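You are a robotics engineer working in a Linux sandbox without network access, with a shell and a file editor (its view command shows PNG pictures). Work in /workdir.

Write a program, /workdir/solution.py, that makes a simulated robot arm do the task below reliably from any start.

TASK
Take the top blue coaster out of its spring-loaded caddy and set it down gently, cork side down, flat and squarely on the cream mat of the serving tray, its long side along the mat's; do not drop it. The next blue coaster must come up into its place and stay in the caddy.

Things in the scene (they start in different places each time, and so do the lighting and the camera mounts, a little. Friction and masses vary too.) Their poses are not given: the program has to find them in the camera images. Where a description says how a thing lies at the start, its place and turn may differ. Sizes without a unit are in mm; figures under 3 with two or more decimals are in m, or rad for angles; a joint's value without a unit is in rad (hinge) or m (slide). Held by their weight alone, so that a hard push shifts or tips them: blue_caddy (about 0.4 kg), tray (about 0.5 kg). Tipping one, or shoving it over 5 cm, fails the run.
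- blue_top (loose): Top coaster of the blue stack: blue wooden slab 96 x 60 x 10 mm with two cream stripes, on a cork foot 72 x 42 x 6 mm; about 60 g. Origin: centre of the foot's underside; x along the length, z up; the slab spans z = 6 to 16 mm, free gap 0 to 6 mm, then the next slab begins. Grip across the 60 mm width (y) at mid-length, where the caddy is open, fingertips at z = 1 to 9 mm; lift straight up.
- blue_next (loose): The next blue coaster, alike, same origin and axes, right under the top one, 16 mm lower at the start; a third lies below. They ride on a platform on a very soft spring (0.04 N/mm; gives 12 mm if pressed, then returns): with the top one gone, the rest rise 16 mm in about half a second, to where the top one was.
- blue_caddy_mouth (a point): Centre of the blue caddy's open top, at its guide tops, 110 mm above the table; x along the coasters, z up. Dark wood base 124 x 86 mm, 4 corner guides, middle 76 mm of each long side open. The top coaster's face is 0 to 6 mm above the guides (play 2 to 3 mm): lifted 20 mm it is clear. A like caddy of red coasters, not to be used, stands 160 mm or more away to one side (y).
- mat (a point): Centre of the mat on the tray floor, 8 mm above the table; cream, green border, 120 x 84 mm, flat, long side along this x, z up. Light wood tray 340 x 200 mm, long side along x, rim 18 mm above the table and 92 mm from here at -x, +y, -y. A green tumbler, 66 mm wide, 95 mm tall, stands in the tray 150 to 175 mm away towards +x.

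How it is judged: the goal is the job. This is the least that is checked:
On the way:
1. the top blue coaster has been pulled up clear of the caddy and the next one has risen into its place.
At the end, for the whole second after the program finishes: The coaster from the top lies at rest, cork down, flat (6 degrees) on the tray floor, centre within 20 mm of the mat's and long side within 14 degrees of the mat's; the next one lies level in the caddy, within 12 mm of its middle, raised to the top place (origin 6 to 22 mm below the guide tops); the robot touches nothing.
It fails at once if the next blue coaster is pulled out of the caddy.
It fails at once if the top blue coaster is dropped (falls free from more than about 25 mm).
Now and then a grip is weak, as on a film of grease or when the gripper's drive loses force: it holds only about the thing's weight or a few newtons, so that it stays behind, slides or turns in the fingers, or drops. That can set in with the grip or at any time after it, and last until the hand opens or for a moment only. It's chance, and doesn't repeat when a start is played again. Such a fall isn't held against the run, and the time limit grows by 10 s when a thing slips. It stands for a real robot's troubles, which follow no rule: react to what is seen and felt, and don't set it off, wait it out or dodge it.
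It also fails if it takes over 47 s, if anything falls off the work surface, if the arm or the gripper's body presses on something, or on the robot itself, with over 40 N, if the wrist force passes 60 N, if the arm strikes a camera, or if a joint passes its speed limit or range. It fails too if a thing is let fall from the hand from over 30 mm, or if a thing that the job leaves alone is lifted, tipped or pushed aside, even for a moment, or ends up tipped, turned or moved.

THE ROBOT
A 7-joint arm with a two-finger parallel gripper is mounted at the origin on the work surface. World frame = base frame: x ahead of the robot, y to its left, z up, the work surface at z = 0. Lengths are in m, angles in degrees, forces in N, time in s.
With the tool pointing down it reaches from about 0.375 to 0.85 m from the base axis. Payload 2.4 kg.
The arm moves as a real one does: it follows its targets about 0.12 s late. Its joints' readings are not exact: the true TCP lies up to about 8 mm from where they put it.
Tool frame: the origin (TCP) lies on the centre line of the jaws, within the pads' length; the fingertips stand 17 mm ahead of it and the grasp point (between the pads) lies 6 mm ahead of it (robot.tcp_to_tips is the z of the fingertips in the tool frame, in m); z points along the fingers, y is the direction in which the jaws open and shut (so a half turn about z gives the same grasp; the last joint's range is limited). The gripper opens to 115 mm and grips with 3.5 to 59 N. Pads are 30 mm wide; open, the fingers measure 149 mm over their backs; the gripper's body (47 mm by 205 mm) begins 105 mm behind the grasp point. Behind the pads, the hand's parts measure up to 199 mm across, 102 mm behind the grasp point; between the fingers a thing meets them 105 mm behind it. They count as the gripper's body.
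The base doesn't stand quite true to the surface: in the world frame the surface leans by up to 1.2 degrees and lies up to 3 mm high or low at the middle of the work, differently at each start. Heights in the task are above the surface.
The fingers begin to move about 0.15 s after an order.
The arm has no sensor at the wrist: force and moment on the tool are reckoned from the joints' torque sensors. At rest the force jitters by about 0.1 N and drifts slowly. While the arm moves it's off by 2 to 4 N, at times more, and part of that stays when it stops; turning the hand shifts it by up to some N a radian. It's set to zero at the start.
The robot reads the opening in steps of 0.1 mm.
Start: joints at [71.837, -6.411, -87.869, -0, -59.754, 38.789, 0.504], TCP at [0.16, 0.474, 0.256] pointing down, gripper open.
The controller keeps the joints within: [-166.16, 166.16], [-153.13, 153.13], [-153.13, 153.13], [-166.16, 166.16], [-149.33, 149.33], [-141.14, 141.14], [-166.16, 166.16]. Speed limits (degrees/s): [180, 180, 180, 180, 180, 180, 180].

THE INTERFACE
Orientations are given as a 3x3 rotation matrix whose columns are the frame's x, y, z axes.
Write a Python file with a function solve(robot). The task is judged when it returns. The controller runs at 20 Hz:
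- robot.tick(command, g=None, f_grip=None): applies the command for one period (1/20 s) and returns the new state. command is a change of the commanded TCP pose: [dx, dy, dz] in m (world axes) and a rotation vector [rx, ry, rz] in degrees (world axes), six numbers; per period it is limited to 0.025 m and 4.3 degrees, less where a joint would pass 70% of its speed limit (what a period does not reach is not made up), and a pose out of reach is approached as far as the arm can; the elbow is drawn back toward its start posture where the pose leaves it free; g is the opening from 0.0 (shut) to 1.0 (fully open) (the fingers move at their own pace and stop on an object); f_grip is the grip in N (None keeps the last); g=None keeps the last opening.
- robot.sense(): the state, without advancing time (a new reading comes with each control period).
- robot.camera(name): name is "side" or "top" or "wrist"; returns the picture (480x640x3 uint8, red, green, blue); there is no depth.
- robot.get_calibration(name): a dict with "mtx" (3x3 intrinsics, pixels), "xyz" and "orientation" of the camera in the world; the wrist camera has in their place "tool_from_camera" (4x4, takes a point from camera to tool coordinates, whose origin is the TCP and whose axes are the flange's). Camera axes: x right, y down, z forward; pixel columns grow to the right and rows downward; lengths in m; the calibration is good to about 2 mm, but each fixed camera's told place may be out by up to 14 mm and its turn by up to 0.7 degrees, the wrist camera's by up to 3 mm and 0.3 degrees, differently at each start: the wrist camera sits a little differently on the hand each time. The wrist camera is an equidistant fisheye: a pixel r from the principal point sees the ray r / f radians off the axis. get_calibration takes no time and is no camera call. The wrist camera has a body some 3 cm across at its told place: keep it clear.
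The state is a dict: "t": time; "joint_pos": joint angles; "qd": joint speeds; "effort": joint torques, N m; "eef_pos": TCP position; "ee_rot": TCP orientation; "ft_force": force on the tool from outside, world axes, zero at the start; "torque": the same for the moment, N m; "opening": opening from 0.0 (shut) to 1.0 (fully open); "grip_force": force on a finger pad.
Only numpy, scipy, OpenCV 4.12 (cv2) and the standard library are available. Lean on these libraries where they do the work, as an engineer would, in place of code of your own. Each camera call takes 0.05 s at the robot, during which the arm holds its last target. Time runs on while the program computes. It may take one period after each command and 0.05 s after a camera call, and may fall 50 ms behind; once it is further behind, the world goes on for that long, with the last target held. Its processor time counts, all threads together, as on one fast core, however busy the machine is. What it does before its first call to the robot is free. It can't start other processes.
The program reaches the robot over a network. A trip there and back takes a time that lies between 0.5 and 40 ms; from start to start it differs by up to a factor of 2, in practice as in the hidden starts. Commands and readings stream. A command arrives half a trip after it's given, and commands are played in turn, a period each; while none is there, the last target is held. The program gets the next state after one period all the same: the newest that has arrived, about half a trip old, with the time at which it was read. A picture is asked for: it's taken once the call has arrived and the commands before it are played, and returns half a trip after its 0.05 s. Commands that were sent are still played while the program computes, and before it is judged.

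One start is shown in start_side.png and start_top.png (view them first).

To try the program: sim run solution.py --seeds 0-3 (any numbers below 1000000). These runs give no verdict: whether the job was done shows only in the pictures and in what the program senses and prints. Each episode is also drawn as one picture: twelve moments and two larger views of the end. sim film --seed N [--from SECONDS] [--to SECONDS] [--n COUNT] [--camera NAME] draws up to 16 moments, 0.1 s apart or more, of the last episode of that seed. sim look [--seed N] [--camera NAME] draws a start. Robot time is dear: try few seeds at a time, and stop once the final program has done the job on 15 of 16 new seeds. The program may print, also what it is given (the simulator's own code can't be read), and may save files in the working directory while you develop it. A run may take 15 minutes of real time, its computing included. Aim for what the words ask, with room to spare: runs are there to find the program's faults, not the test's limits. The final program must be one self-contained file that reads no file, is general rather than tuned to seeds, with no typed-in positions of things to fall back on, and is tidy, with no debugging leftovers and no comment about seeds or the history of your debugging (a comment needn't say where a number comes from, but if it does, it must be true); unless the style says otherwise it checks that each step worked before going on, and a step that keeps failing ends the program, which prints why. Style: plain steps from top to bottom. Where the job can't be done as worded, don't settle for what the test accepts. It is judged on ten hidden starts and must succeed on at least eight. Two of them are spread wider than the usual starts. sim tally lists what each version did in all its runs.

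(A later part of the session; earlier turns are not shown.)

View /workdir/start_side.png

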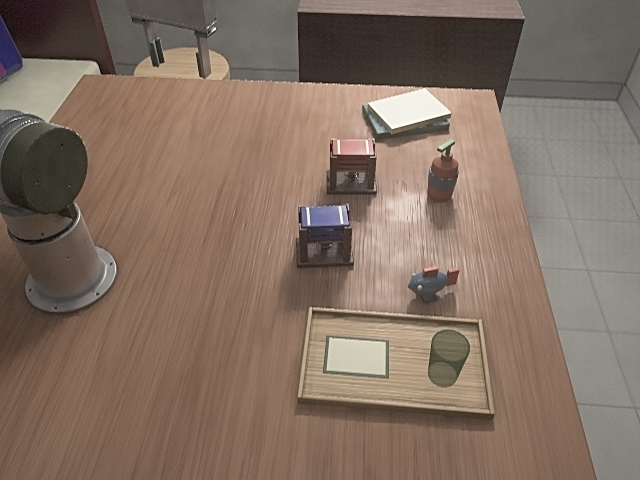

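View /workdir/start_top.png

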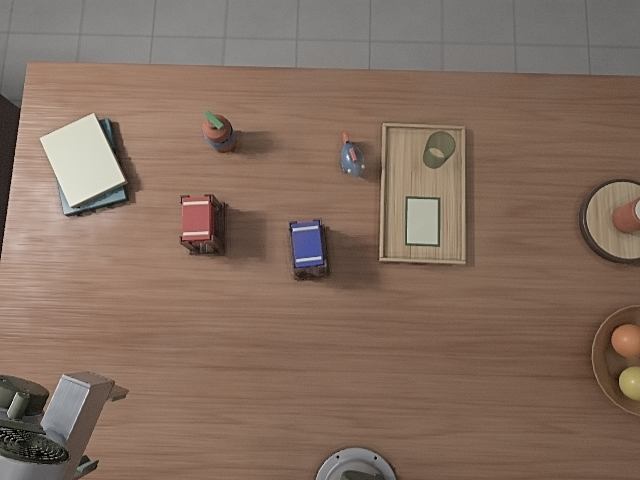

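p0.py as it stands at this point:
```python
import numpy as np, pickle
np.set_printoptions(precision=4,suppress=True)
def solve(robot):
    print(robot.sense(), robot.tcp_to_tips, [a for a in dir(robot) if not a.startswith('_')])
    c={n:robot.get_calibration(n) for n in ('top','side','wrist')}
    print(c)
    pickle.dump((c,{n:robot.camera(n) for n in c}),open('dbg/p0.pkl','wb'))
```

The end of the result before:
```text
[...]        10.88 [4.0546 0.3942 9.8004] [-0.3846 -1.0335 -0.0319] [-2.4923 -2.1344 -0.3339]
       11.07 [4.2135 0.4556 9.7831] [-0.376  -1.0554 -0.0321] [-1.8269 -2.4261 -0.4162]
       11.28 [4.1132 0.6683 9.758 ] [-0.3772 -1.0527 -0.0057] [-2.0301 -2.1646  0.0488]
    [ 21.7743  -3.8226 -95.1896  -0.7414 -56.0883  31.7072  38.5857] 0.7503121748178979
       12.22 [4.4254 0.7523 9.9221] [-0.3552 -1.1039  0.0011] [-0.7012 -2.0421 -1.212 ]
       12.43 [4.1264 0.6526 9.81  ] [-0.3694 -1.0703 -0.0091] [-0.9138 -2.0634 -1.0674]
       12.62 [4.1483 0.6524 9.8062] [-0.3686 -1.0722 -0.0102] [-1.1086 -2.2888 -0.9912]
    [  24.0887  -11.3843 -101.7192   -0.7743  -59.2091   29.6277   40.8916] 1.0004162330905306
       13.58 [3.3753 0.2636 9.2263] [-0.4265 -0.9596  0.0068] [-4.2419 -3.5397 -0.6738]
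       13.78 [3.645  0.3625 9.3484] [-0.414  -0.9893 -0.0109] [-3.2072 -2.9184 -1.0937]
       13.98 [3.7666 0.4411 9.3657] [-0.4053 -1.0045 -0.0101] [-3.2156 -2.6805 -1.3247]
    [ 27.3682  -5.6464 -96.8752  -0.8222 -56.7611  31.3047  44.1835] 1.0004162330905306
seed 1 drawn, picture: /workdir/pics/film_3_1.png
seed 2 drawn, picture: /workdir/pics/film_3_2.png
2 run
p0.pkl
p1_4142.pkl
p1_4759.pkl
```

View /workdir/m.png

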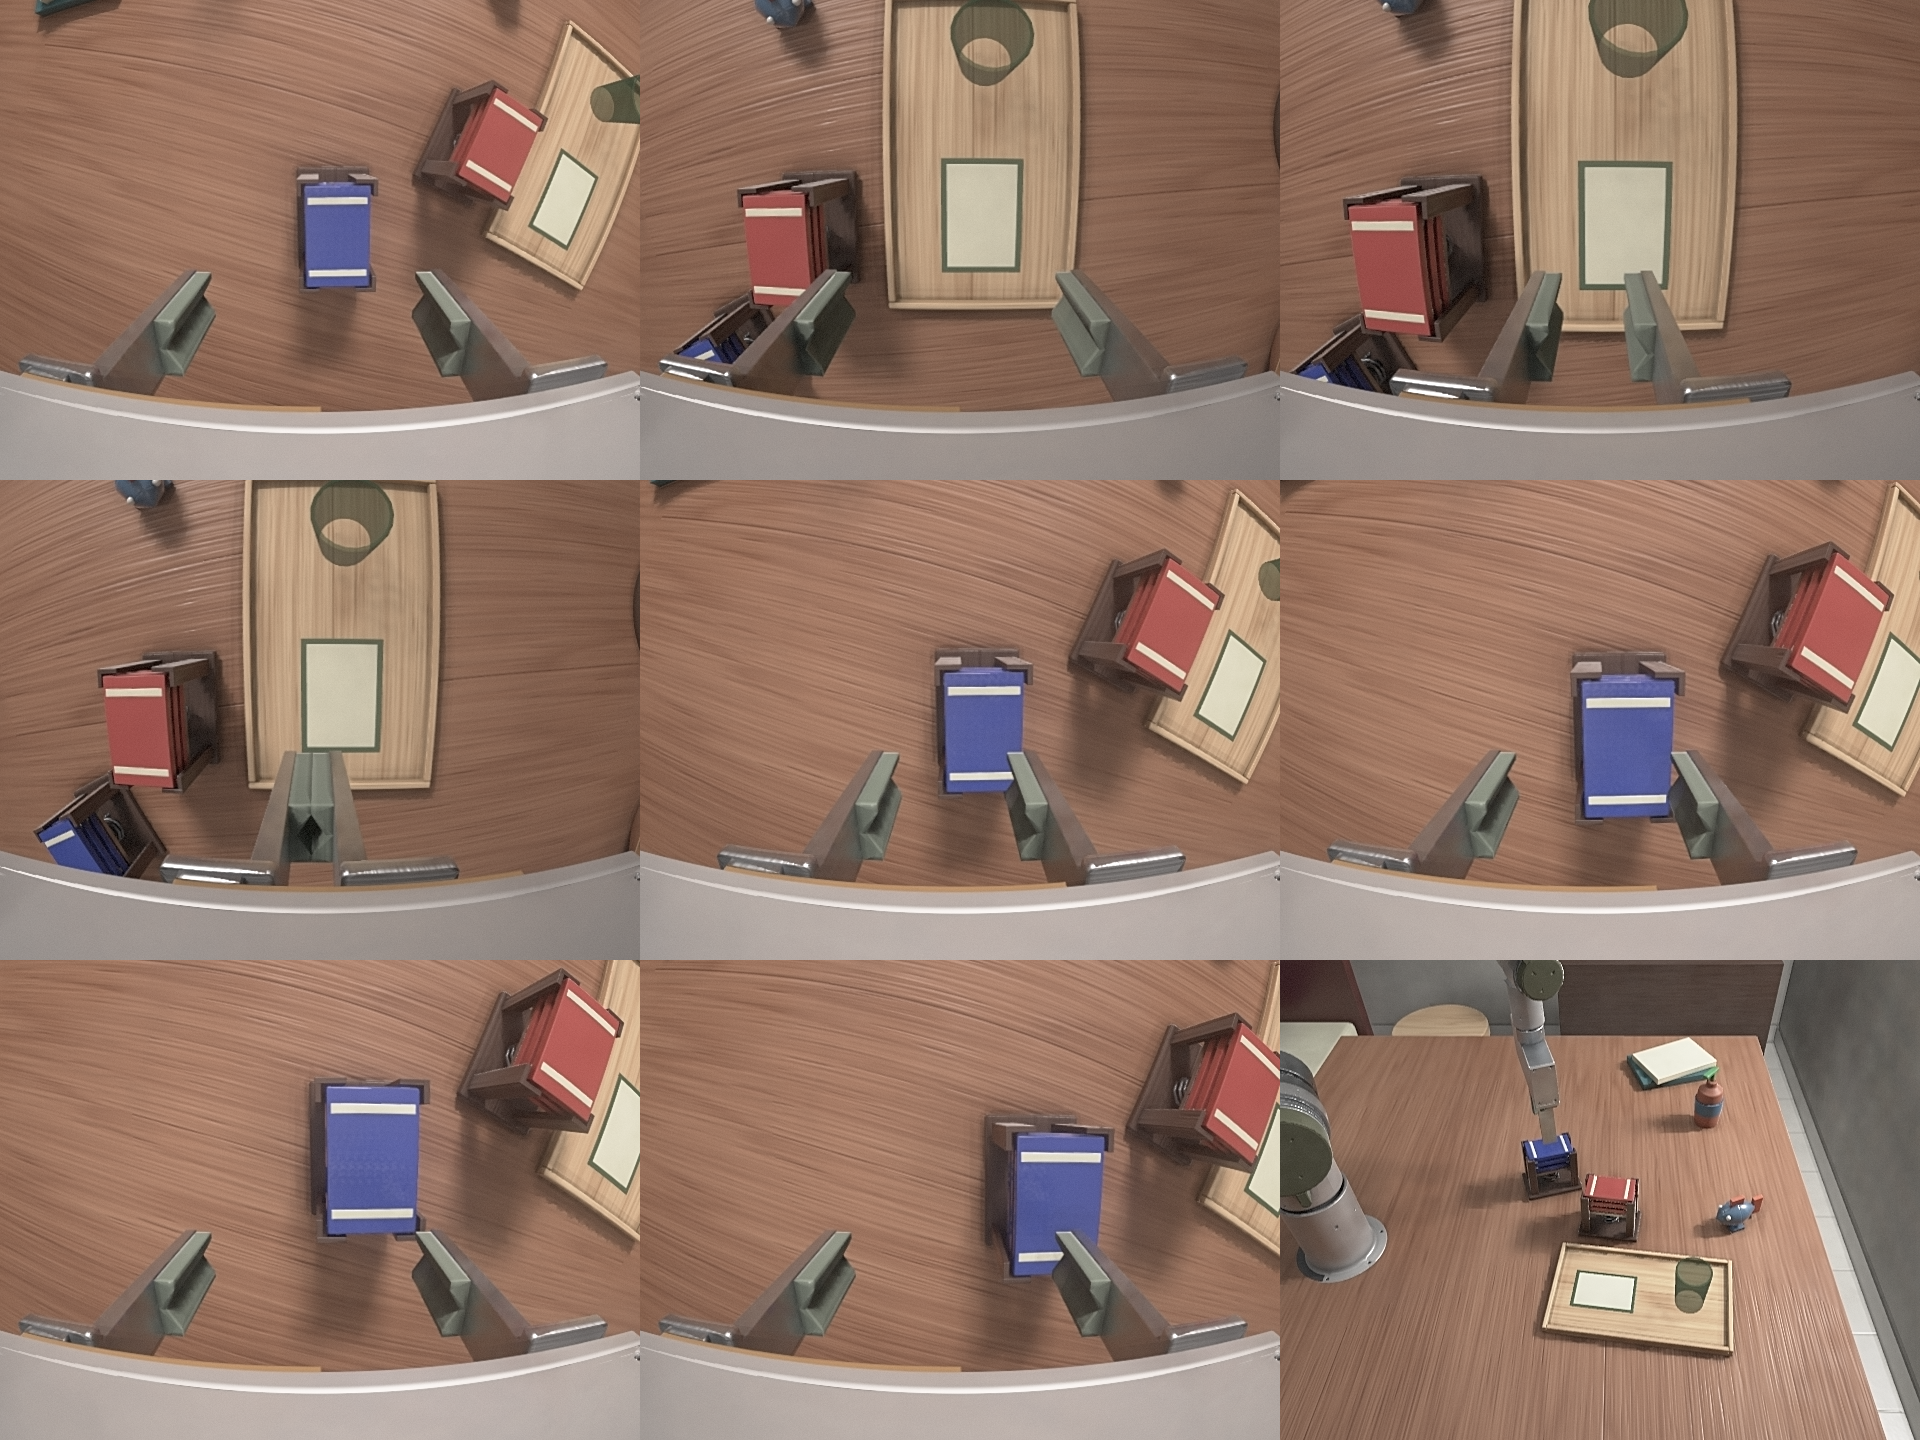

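```bash
cd /workdir; python3 -c "
import pickle,cv2,glob,numpy as np
R=[]
for f in sorted(glob.glob('dbg/p1*')):
  cal,b,m,sh,log=pickle.load(open(f,'rb')); print(cal['wrist'])
  R.append(np.hstack([cv2.resize(sh[k][1]['wrist'][y:y+220,170:470,::-1],None,fx=3.2,fy=3.2,interpolation=cv2.INTER_CUBIC) for k,y in((5,165),(6,105))]))
cv2.imwrite('m.png',np.vstack(R))"
```

View /workdir/m.png

```text
{'mtx': array([[371.64829954,   0.        , 317.93150459],
       [  0.        , 371.64829954, 241.63503861],
       [  0.        ,   0.        ,   1.        ]]), 'tool_from_camera': array([[-7.06649140e-07,  9.64496706e-01,  2.64094875e-01,
        -8.21252213e-02],
       [-9.99999983e-01,  4.78024963e-05, -1.77254478e-04,
        -9.89037273e-04],
       [-1.83585755e-04, -2.64094871e-01,  9.64496690e-01,
        -1.76468221e-01],
       [ 0.00000000e+00,  0.00000000e+00,  0.00000000e+00,
         1.00000000e+00]])}
{'mtx': array([[371.64829954,   0.        , 317.93150459],
       [  0.        , 371.64829954, 241.63503861],
       [  0.        ,   0.        ,   1.        ]]), 'tool_from_camera': array([[-7.06649140e-07,  9.64496706e-01,  2.64094875e-01,
        -8.21261071e-02],
       [-9.99999983e-01,  4.78024963e-05, -1.77254478e-04,
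        -9.92662506e-04],
       [-1.83585755e-04, -2.64094871e-01,  9.64496690e-01,
        -1.76468764e-01],
       [ 0.00000000e+00,  0.00000000e+00,  0.00000000e+00,
         1.00000000e+00]])}
```

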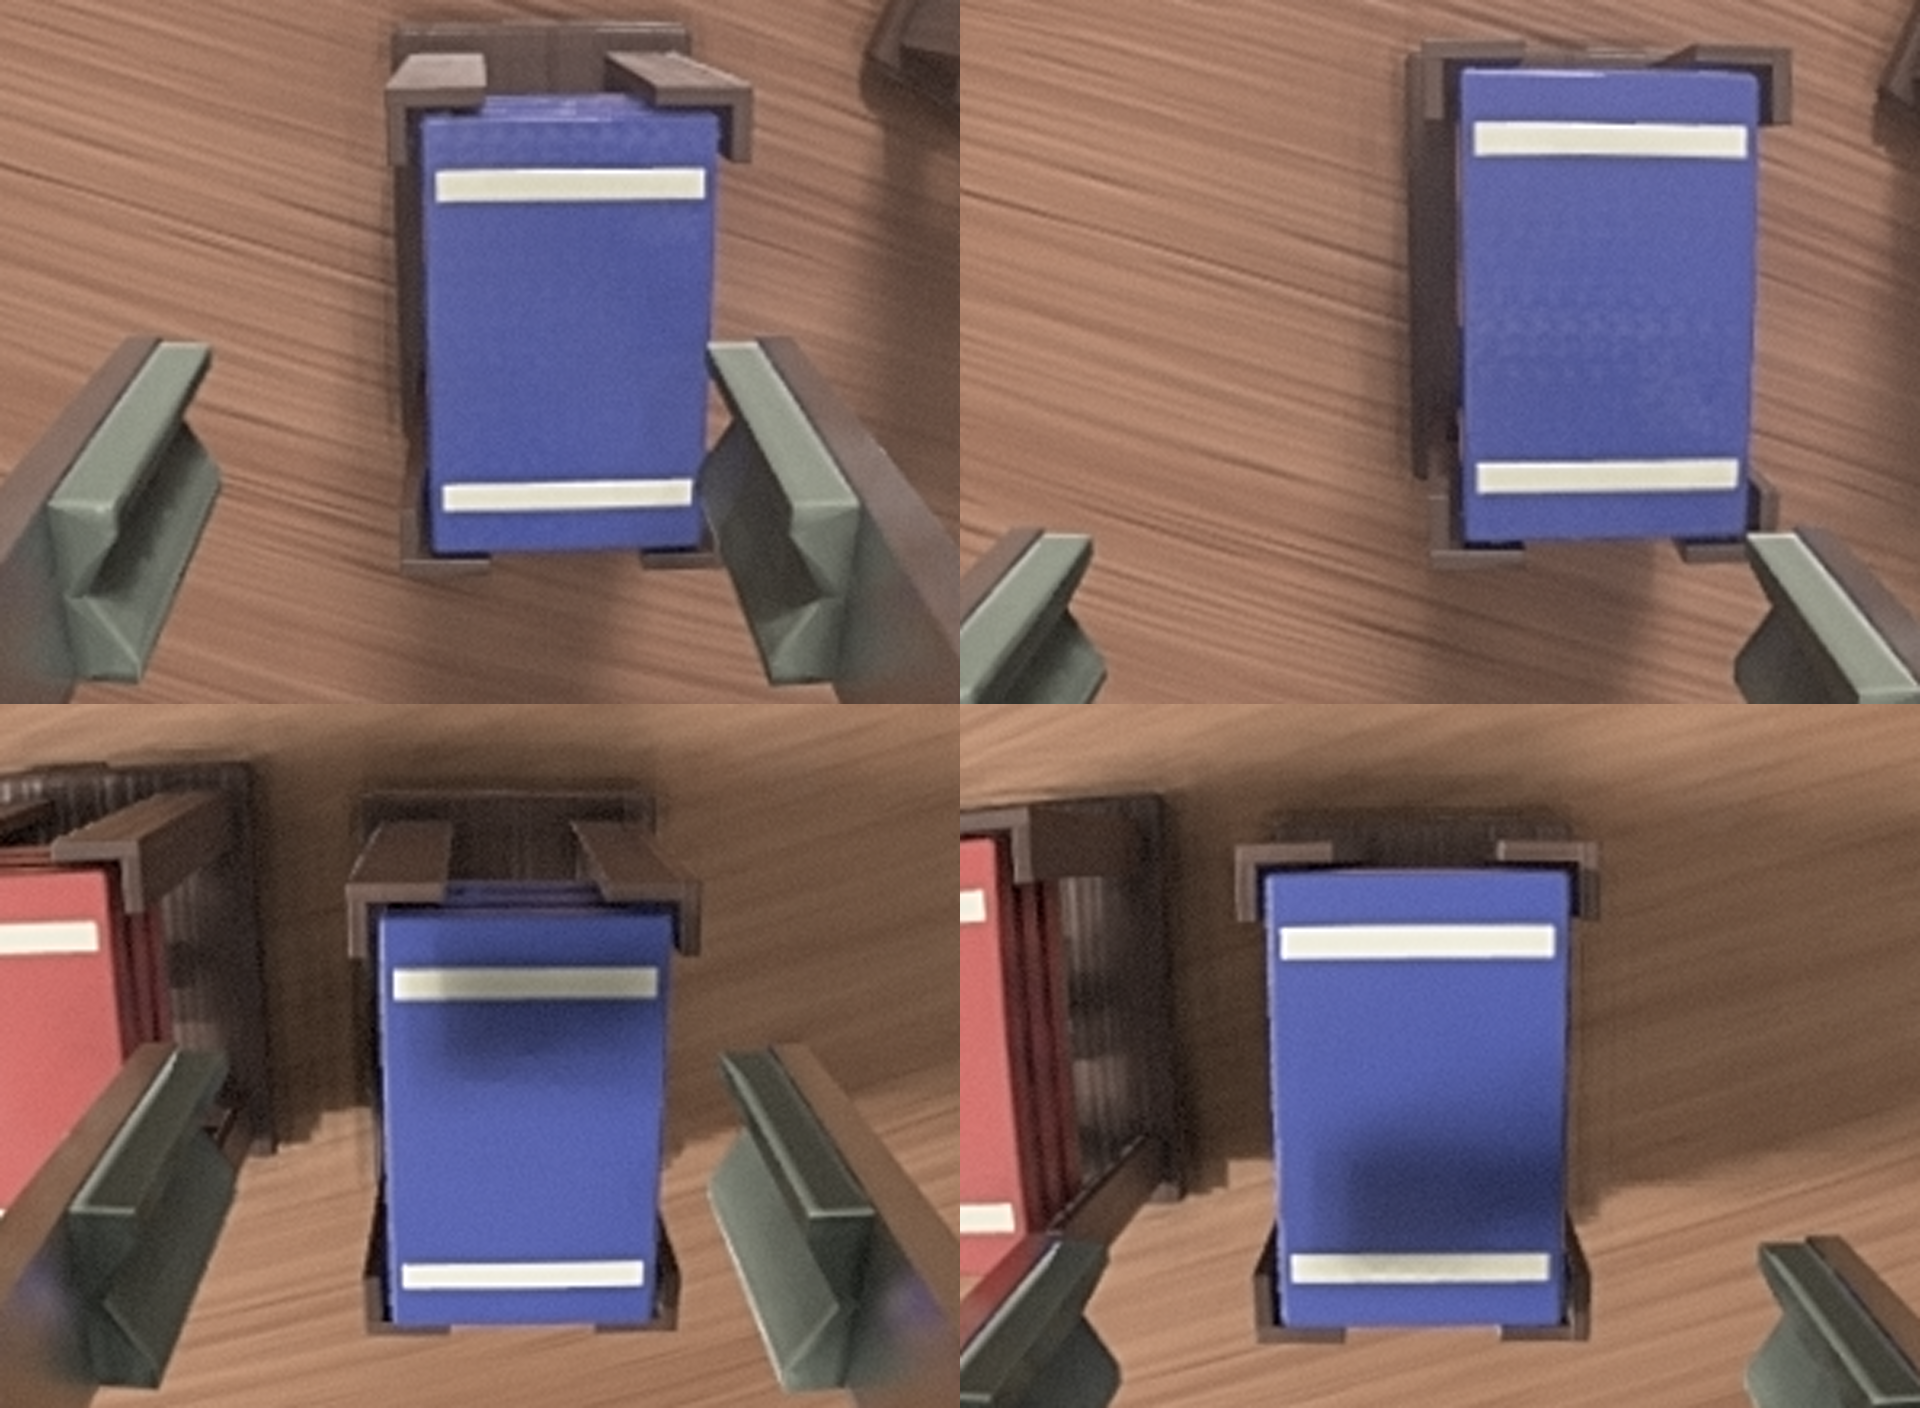

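```bash
cd /workdir; for s in $(seq 0 19); do f=$(sim look --seed $s --camera wrist | awk '{print $2}'); cp $f dbg/w$s.png; done
cat > vis.py <<'E'
import cv2, numpy as np
from scipy.ndimage import map_coordinates
from scipy.optimize import least_squares
from scipy.spatial.transform import Rotation as Rot
def pose(xyz=(0,0,0), rotvec=(0,0,0)):
    T=np.eye(4);T[:3,:3]=cv2.Rodrigues(np.radians(np.asarray(rotvec,float)))[0];T[:3,3]=xyz;return T
def apply(T,P): return P@T[:3,:3].T+T[:3,3]
def proj(K,P):
    r=np.hypot(P[:,0],P[:,1])+1e-12
    return P[:,:2]*(np.arctan2(r,P[:,2])/r*K[0,0])[:,None]+K[:2,2]
def edges(segs,step=.002):
    P=[];D=[]
    for a,b in np.array(segs,float):
        L=np.linalg.norm(b-a);m=min(.002,L/3)
        u=np.linspace(m,L-m,int(np.clip(L/step,4,12)))
        P.append(a+u[:,None]*(b-a)/L);D.append(np.tile((b-a)/L,(len(u),1)))
    return np.vstack(P),np.vstack(D)
def rect(x,l,w,z):
    c=[(x-l/2,-w/2,z),(x+l/2,-w/2,z),(x+l/2,w/2,z),(x-l/2,w/2,z)]
    return list(zip(c,c[1:]+c[:1]))
def search(F,K,T,model,reach):
    P,D=model;px=proj(K,apply(T,P));t=proj(K,apply(T,P+1e-4*D))-px
    n=np.c_[t[:,1],-t[:,0]];n/=np.linalg.norm(n,axis=1)[:,None]
    s=np.arange(-reach-1,reach+1.01,.25)
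    q=px[:,None]+s[None,:,None]*n[:,None]
    v=map_coordinates(F,[q[...,1],q[...,0]],order=1,mode='nearest')
    g=v[:,8:]-v[:,:-8];s=s[4:-4]
    k=g.argmax(1);pk=g.max(1)
    w=np.clip(g-.5*pk[:,None],0,None)*(abs(s-s[k,None])<2)+1e-9
    return px+n*((w*s).sum(1)/w.sum(1))[:,None],n,pk
E
cat > t2.py <<'E'
from vis import *
import pickle,glob
np.set_printoptions(precision=2,suppress=True,linewidth=200)
def tcp(s):
    T=np.eye(4);T[:3,:3]=s['ee_rot'];T[:3,3]=s['eef_pos'];return T
def rays(K,px):
    v=(px-K[:2,2])/K[0,0];a=np.linalg.norm(v,axis=1);return np.c_[v*np.sinc(a/np.pi)[:,None],np.cos(a)]
def cm(sp,l,w): return edges(rect(-sp,w,l,0)+rect(sp,w,l,0))
for f in sorted(glob.glob('dbg/p1*')):
    cal,b,m,sh,log=pickle.load(open(f,'rb'));K=cal['wrist']['mtx'];X=cal['wrist']['tool_from_camera']
    for k in (0,4,5,6,7):
        im=sh[k][1]['wrist'];W=tcp(sh[k][0])@X;C=np.linalg.inv(W)
        hsv=cv2.cvtColor(im,cv2.COLOR_RGB2HSV);mk=cv2.inRange(hsv,(111,70,40),(130,255,255))
        n,l,st,c=cv2.connectedComponentsWithStats(cv2.erode(mk,np.ones((5,5))));j=1+st[1:,4].argmax()
        d=rays(K,c[j:j+1])[0]@W[:3,:3].T;p=W[:3,3]+d*(.113-W[2,3])/d[2]
        F=im[...,0].astype(np.float32)
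        x=np.r_[p*1000,0,0,b[2],55,6]
        for reach in (7,4,2,2):
            q,nn,pk=search(F,K,C@pose(x[:3]/1e3,x[3:6]),cm(.035,x[6]/1e3,x[7]/1e3),reach)
            r=least_squares(lambda x:((proj(K,apply(C@pose(x[:3]/1e3,x[3:6]),cm(.035,x[6]/1e3,x[7]/1e3)[0]))-q)*nn).sum(1),x,loss='cauchy',f_scale=reach/6);x=r.x
        T=C@pose(x[:3]/1e3,x[3:6])
        q,nn,pk=search(im[...,2].astype(np.float32),K,T,edges(rect(0,.096,.060,0)),4)
        Ti=np.linalg.inv(T);d=rays(K,q)@Ti[:3,:3].T;Q=(Ti[:3,3]-d*(Ti[2,3]/d[:,2])[:,None]).reshape(4,12,3)*1e3
        print(k,x,np.std(r.fun).round(2),'outline',np.median([Q[0,:,1],Q[2,:,1],Q[1,:,0],Q[3,:,0]],axis=1))
    for k in (1,2,3):
        im=sh[k][1]['wrist'];W=tcp(sh[k][0])@X;C=np.linalg.inv(W)
        hsv=cv2.cvtColor(im,cv2.COLOR_RGB2HSV);mk=cv2.inRange(hsv,(22,0,120),(80,50,255))[:300]
        n,l,st,c=cv2.connectedComponentsWithStats(cv2.erode(mk,np.ones((5,5))));j=1+st[1:,4].argmax()
        d=rays(K,c[j:j+1])[0]@W[:3,:3].T;p=W[:3,3]+d*(.008-W[2,3])/d[2]
        mm=lambda l,w:edges(rect(0,l/1e3,w/1e3,0)+[(b,a) for a,b in rect(0,.12,.084,0)])
        x=np.r_[p*1000,0,0,m[2],110,74];F=im[...,0].astype(np.float32)
        for reach in (7,4,2,2):
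            q,nn,pk=search(F,K,C@pose(x[:3]/1e3,x[3:6]),mm(*x[6:]),reach)
            r=least_squares(lambda x:((proj(K,apply(C@pose(x[:3]/1e3,x[3:6]),mm(*x[6:])[0]))-q)*nn).sum(1),x,loss='cauchy',f_scale=reach/6);x=r.x
        print('mat',k,x,np.std(r.fun).round(2))
I=[]
for s in range(8):
    im=cv2.imread(f'dbg/w{s}.png').astype(np.float32);g=(im[...,1]-im[...,2])/(im[...,1]+im[...,2]+10)
    a=np.hstack([im[260:390,140:235],np.repeat(np.clip(g[260:390,140:235,None]*600+150,0,255),3,2)])
    I.append(cv2.resize(a,None,fx=2.5,fy=2.5,interpolation=cv2.INTER_CUBIC))
cv2.imwrite('m.png',np.clip(np.vstack([np.hstack(I[:4]),np.hstack(I[4:])]),0,255).astype(np.uint8))
E
python3 t2.py
```

View /workdir/m.png

```text
Traceback (most recent call last):
  File "/workdir/t2.py", line 20, in <module>
    r=least_squares(lambda x:((proj(K,apply(C@pose(x[:3]/1e3,x[3:6]),cm(.035,x[6]/1e3,x[7]/1e3)[0]))-q)*nn).sum(1),x,loss='cauchy',f_scale=reach/6);x=r.x
  File "/workdir/t2.py", line 20, in <lambda>
    r=least_squares(lambda x:((proj(K,apply(C@pose(x[:3]/1e3,x[3:6]),cm(.035,x[6]/1e3,x[7]/1e3)[0]))-q)*nn).sum(1),x,loss='cauchy',f_scale=reach/6);x=r.x
                               ~~~~~~~~~~~~~~~~~~~~~~~~~~~~~~~~~~~~~~~~~~~~~~~~~~~~~~~~~~~~~~~~~~~~~^~
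ValueError: operands could not be broadcast together with shapes (96,2) (64,2)
```

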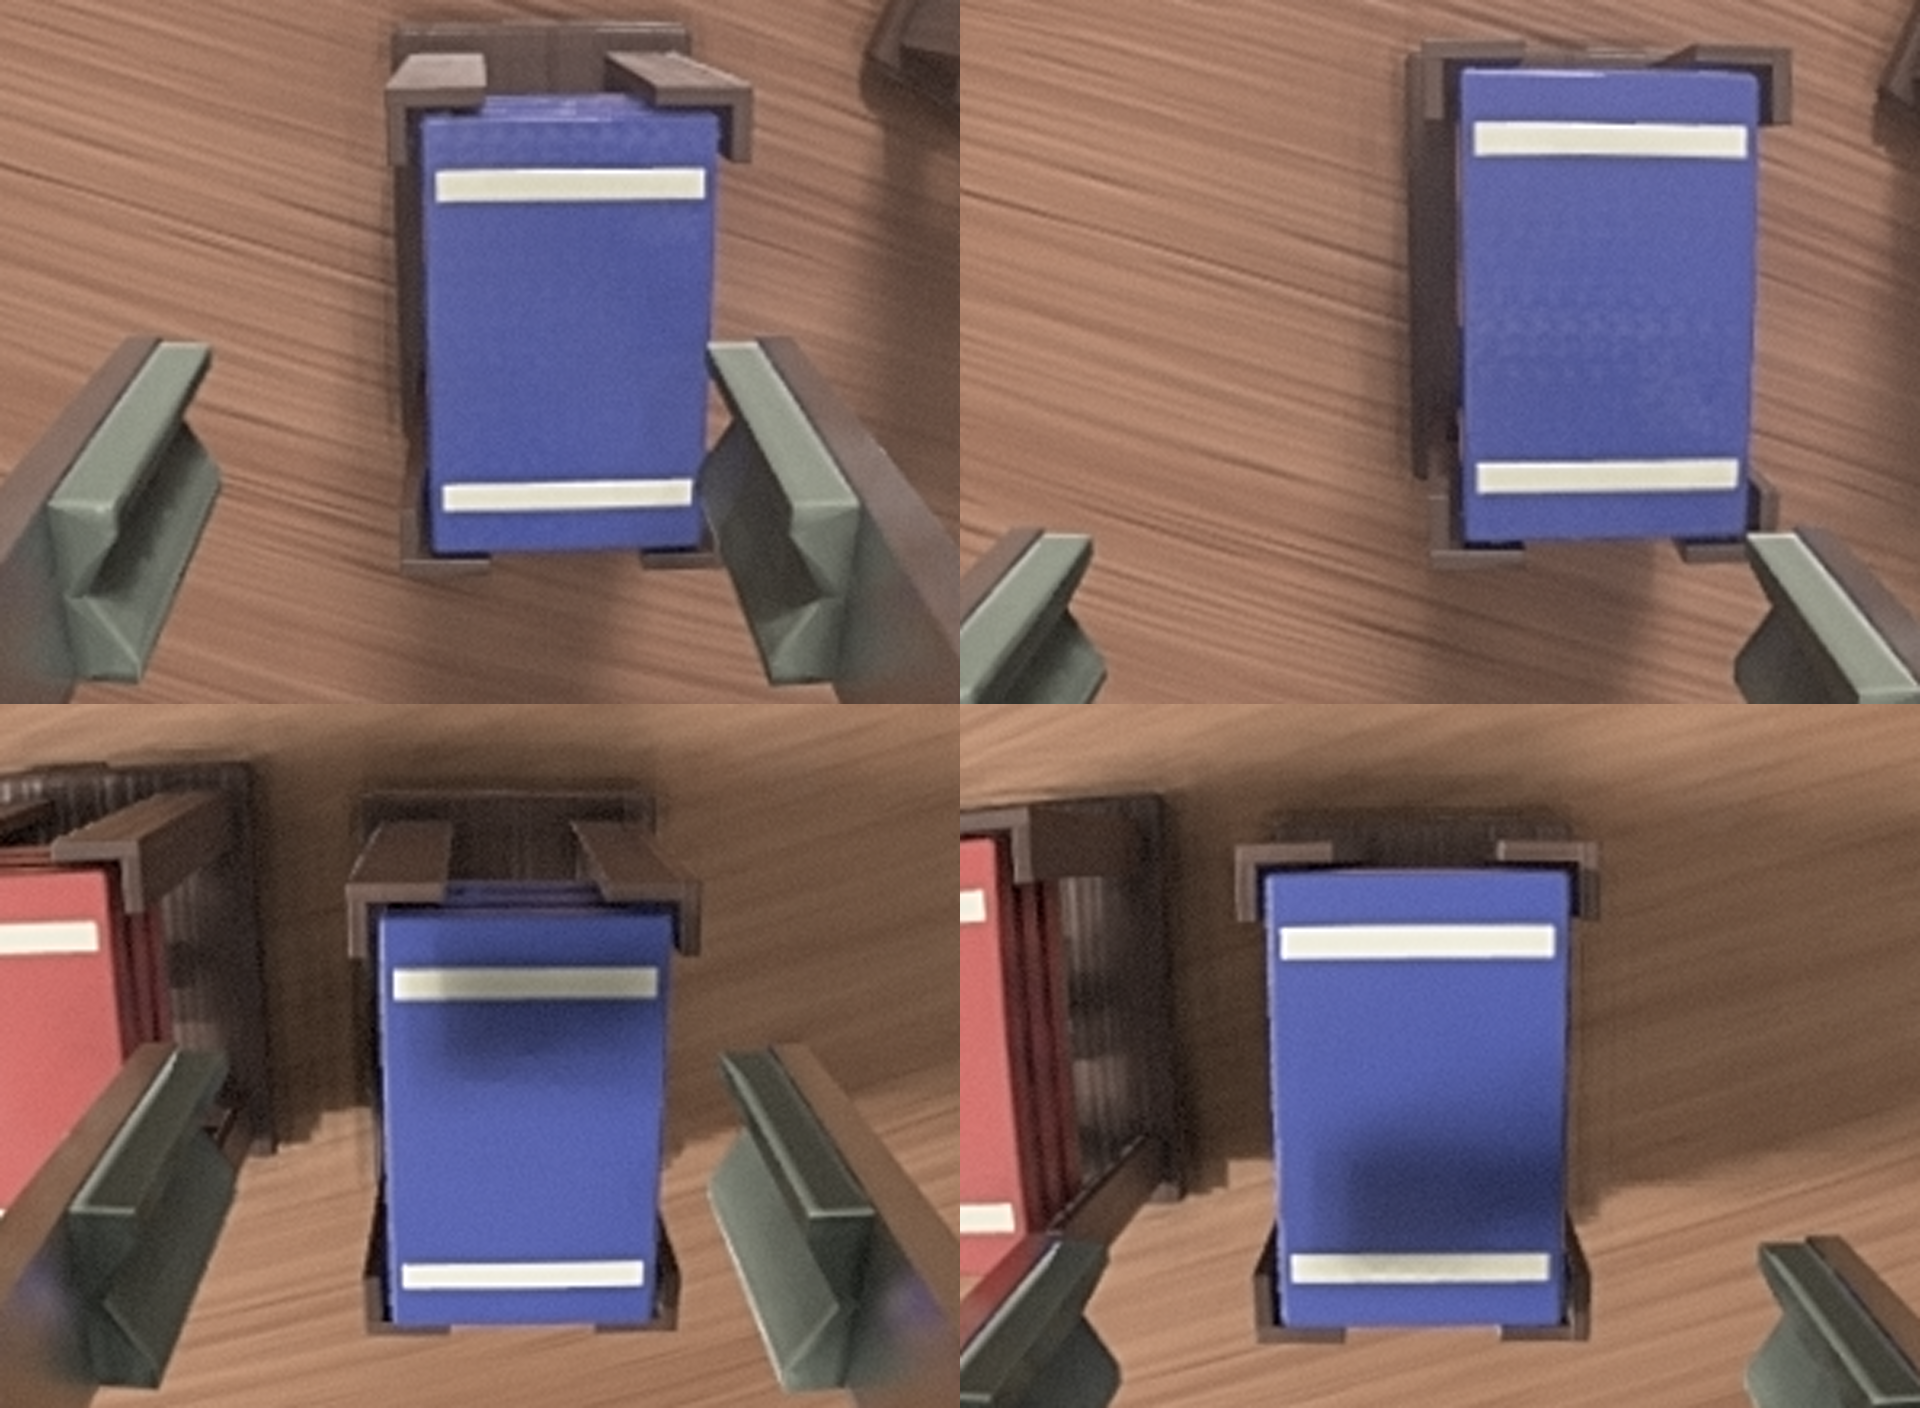

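```bash
cd /workdir; sed -i 's/int(np.clip(L\/step,4,12))/12/' vis.py; sed -i 's/cm(.035/cm(.034/g; s/(7,4,2,2)/(12,6,3,2,2)/' t2.py; python3 t2.py
```

View /workdir/m.png

```text
0 [417.87 194.02 109.99   0.21   1.84  18.18  54.41   6.4 ] 0.08 outline [-29.89  29.68  49.32 -47.16]
4 [425.53 199.47 141.58   3.8  -14.69  17.51  46.15   6.01] 0.36 outline [-28.02  29.37  49.9  -48.96]
5 [418.71 194.38 110.42  -0.     1.46  18.1   54.1    6.31] 0.07 outline [-28.96  29.58  48.05 -47.18]
6 [418.69 193.8  109.5   -0.16   1.86  18.09  54.2    6.23] 0.08 outline [-29.37  29.81  47.81 -47.24]
7 [419.68 197.17 118.58  -4.17  -5.13  19.06  50.45   6.09] 0.58 outline [-28.55  27.82  48.88 -47.87]
mat 1 [ 541.56 -102.84    5.12   -0.36    2.22   -6.7   108.     72.1 ] 0.13
mat 2 [ 542.   -102.6     5.07   -0.51    1.69   -6.72  108.35   72.13] 0.49
mat 3 [ 541.11 -102.56    4.28   -0.86    1.91   -6.66  108.56   72.18] 0.29
0 [456.06 175.33 117.23  -0.3   -1.58 -16.46  53.81   6.41] 0.04 outline [-29.47  29.79  47.82 -46.89]
4 [456.68 175.14 117.14  -0.09  -1.07 -16.4   53.47   6.36] 0.07 outline [-28.98  29.73  47.66 -47.52]
5 [456.5  175.5  114.89   0.13  -0.15 -16.43  53.97   6.35] 0.06 outline [-29.1   29.88  49.24 -47.5 ]
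6 [455.84 175.06 113.3    0.74   0.06 -16.56  54.14   6.32] 0.07 outline [-29.42  29.96  48.14 -47.08]
7 [456.24 175.22 115.09  -0.62  -0.52 -16.22  53.9    6.27] 0.06 outline [-28.8   31.26  47.69 -47.34]
mat 1 [ 573.56 -240.55   -1.44    0.58    1.06   -2.78  108.31   72.59] 0.2
mat 2 [ 574.16 -240.91   -1.07    0.84    1.36   -2.9   108.33   72.78] 0.67
mat 3 [ 581.31 -241.57   -3.17   -6.22  -22.81   -0.88  107.23   71.74] 0.94
```

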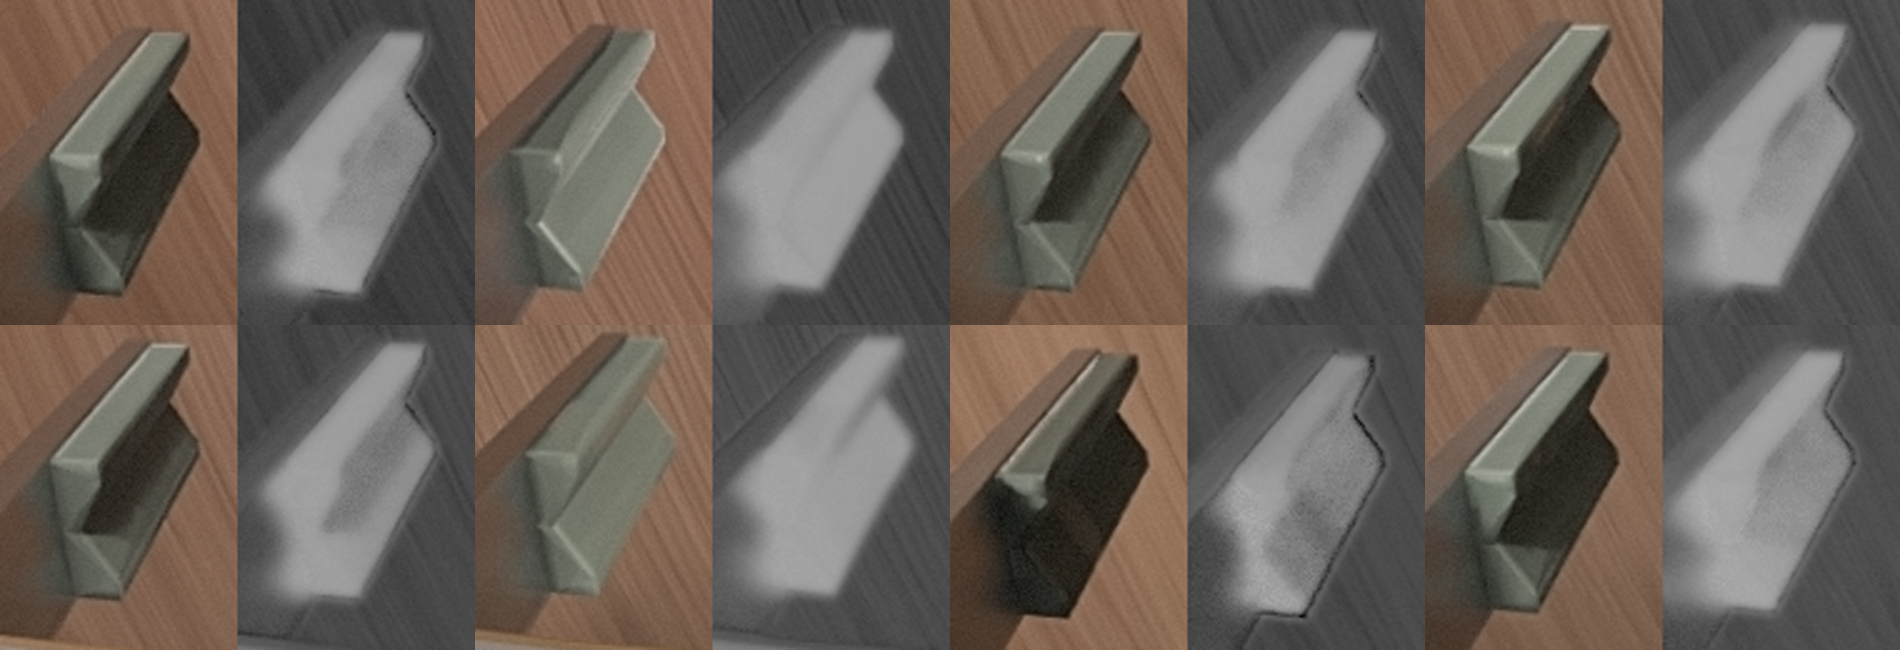

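```bash
cd /workdir; cat > t3.py <<'E'
from vis import *
import pickle,glob
np.set_printoptions(precision=2,suppress=True,linewidth=200)
cal=pickle.load(open('dbg/p0.pkl','rb'))[0];K=cal['wrist']['mtx'];X=cal['wrist']['tool_from_camera'];C=np.linalg.inv(X)
def pm(h,top=-.0365):
    s=np.array([[(-.015,h,.017),(-.015,h+.009,.017)],[(.015,h,top+.003),(.015,h,.014)],[(.015,h+.009,top),(.015,h,top)]])
    return edges(np.vstack([s,(s*[1,-1,1])[:,::-1]]))
def run(im,h):
    F=im[...,1].astype(np.float32)-im[...,0]
    x=np.r_[0,0,0,-36.5]
    for reach in (12,6,3,3):
        q,nn,pk=search(F,K,C@pose(x[:3]/1e3),pm(h,x[3]/1e3),reach)
        r=least_squares(lambda x:((proj(K,apply(C@pose(x[:3]/1e3),pm(h,x[3]/1e3)[0]))-q)*nn).sum(1),x,loss='cauchy',f_scale=reach/6);x=r.x
    print(x,np.std(r.fun).round(2),r.fun.reshape(6,-1).mean(1),pk.reshape(6,-1).mean(1))
    return x,proj(K,apply(C@pose(x[:3]/1e3),pm(h,x[3]/1e3)[0]))
A=[];I=[]
for s in range(20):
    im=cv2.imread(f'dbg/w{s}.png');x,q=run(im[...,::-1],.0575);A.append(x)
    b=cv2.resize(im,None,fx=3,fy=3,interpolation=cv2.INTER_CUBIC)
    for p in q: cv2.circle(b,tuple(np.round(p*3+1).astype(int)),1,(0,255,255),-1)
    I.append(b[780:1170,430:1460])
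print(np.mean(A,0),np.std(A,0))
for f in sorted(glob.glob('dbg/p1*')):
    cal,b,m,sh,log=pickle.load(open(f,'rb'))
    for k in (0,1,2,4,5,6,7): print(k,round(sh[k][0]['opening'],2),end=' ');run(sh[k][1]['wrist'],sh[k][0]['opening']*.0575)
cv2.imwrite('m.png',np.vstack([I[1],I[2],I[6]]))
E
python3 t3.py
```

View /workdir/m.png

```text
[  0.85  -1.1   -8.9  -38.17] 0.33 [-0.23 -0.03  0.48  0.21  0.   -0.38] [14.47 12.2  13.58 11.86 13.56 14.07]
[  0.56   1.69  -8.13 -38.47] 0.32 [-0.2   0.    0.24  0.35 -0.02 -0.21] [13.94 14.96 14.68 12.61 11.86  9.34]
[  1.4   -0.56  -7.27 -38.49] 0.37 [ 0.19  0.   -0.44 -0.24 -0.03  0.55] [13.35 12.69 13.53 14.2  12.57 14.15]
[ -0.95  -0.23  -9.18 -38.4 ] 0.28 [-0.16 -0.01  0.28  0.18  0.03 -0.34] [12.54 11.76 12.83 12.54 12.39 12.62]
[ -1.34  -0.3   -5.79 -38.17] 0.35 [-0.33 -0.01  0.31  0.47 -0.02 -0.33] [12.93 11.57 12.65 12.22 11.54 12.14]
[ -2.93  -0.67  -7.21 -37.82] 0.32 [ 0.4  -0.02 -0.19 -0.33 -0.01  0.21] [12.42 12.24 13.42 13.06 12.33 13.22]
[ -0.55  -1.01 -10.29 -38.08] 0.31 [-0.34  0.    0.25  0.3   0.02 -0.22] [12.03 11.53 13.71 12.29 11.98 11.49]
[ -0.66   0.49  -9.07 -37.93] 0.34 [-0.42  0.    0.21  0.43  0.01 -0.21] [13.41 10.65 12.59 12.88 12.65 12.87]
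[ -0.05   0.97  -8.62 -38.37] 0.38 [ 0.42  0.   -0.55 -0.31 -0.    0.4 ] [13.19 10.48 12.55 13.22 12.65 13.19]
[ -0.81  -1.36  -8.14 -38.82] 0.19 [-0.17 -0.02 -0.02  0.09 -0.    0.02] [12.2  11.29 11.85 11.9   9.69 11.  ]
[  0.93   1.68  -6.31 -38.5 ] 0.25 [-0.23 -0.01  0.28  0.24 -0.   -0.25] [15.   12.99 14.71 14.72 14.37 15.37]
[  1.29  -0.89  -7.95 -37.67] 0.25 [ 0.13 -0.02 -0.22 -0.09 -0.02  0.23] [13.29 11.49 12.99 14.45 12.25 13.25]
[ -1.58   0.14  -9.11 -38.86] 0.19 [ 0.06 -0.    0.05 -0.12 -0.01 -0.05] [13.67 14.31 13.91 14.05 13.09 14.26]
[ -0.77  -1.67  -8.8  -38.83] 0.25 [ 0.09 -0.01 -0.09 -0.04 -0.09  0.11] [12.7  12.55 12.57 12.75 10.9  11.87]
[  0.44  -0.76  -8.57 -38.32] 0.2 [ 0.09 -0.    0.08 -0.06  0.01 -0.09] [12.28 12.05 11.73 11.15  9.16 10.38]
[ -1.16   2.59 -10.69 -37.5 ] 0.26 [ 0.04  0.    0.11 -0.07  0.01 -0.11] [11.54 10.78 11.29 11.12  9.6  11.51]
[  0.95   0.39  -9.18 -38.46] 0.2 [ 0.2  -0.   -0.14 -0.15 -0.    0.14] [13.75 13.32 12.65 13.52 10.56 11.69]
[ -2.46   0.49 -10.27 -37.69] 0.43 [ 0.36  0.   -0.38 -0.17  0.    0.74] [10.46 10.55 11.79 12.22 11.4  10.87]
[  0.95  -0.47  -9.45 -38.8 ] 0.29 [ 0.35  0.   -0.26 -0.25  0.01  0.27] [12.84 12.97 13.02 13.25 11.76 12.98]
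[ -0.19   1.64  -7.79 -38.59] 0.4 [ 0.42 -0.06 -0.44 -0.35  0.    0.41] [11.58  9.68 10.91 14.04 12.66 13.72]
[ -0.3    0.05  -8.54 -38.3 ] [1.2  1.14 1.23 0.4 ]
0 1.0 [  0.49   1.81  -7.84 -38.8 ] 0.25 [-0.26 -0.01  0.29  0.18 -0.   -0.25] [15.94 15.23 15.81  9.96 12.04 14.09]
1 1.0 [  0.55   1.79  -8.45 -38.16] 0.33 [-0.41  0.01  0.11  0.36 -0.02 -0.1 ] [ 3.75  9.85 12.24  9.69 12.48 12.44]
2 0.3 [  1.42   1.94  -6.09 -39.35] 0.3 [ 0.2  -0.02  0.01 -0.35 -0.05  0.  ] [12.38 11.14 11.08  3.29 12.14 13.78]
4 0.52 [  0.65   1.83  -7.92 -38.45] 0.84 [ 0.12  0.    0.09 -1.77  0.02 -0.07] [16.69 16.16 16.31  2.1  12.81 15.45]
5 0.75 [  0.63   1.84  -7.79 -38.61] 0.27 [-0.1  -0.    0.2   0.18 -0.11 -0.18] [16.52 16.56 16.47 13.64  9.3  15.6 ]
6 1.0 [  0.51   1.82  -7.95 -38.72] 0.32 [-0.11  0.    0.2   0.26 -0.04 -0.2 ] [16.74 16.15 16.1  10.76 12.38 15.07]
7 1.0 [  0.44   1.77  -8.5  -38.24] 1.05 [ 0.1  -0.    0.14 -2.72  0.   -0.14] [16.23 15.89 16.47  0.81 11.83 14.53]
0 1.0 [  1.56  -0.38  -7.54 -38.14] 0.46 [ 0.54  0.   -0.62 -0.19 -0.01  0.46] [32.09 15.41 16.35 13.36 15.3  15.89]
1 1.0 [  1.49  -0.47  -7.32 -38.41] 0.44 [ 0.44  0.04 -0.49 -0.4  -0.02  0.41] [12.17 12.41 13.54  8.36 11.77 12.71]
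2 0.3 [  1.67  -0.59  -6.97 -38.61] 0.23 [ 0.13  0.   -0.15 -0.19 -0.01  0.1 ] [10.75 11.2  12.84  2.28 11.23 13.14]
4 0.52 [  1.97  -0.45  -5.7  -39.51] 0.49 [ 0.86  0.   -0.37 -0.3  -0.05  0.26] [ 2.87 15.61 16.73  8.57 14.51 17.54]
5 0.75 [  1.73  -0.41  -6.71 -38.7 ] 0.38 [ 0.16  0.01 -0.52 -0.23 -0.    0.51] [ 6.59 16.26 17.76  9.41 16.75 17.78]
6 1.0 [  1.55  -0.39  -7.34 -38.5 ] 0.46 [ 0.38 -0.01 -0.86 -0.14 -0.    0.31] [ 7.01 16.52 17.85 14.58 16.92 17.37]
7 1.0 [  1.54  -0.38  -7.37 -38.32] 0.38 [ 0.22  0.   -0.58 -0.16 -0.02  0.48] [32.23 16.33 17.83 15.17 16.41 17.56]
```

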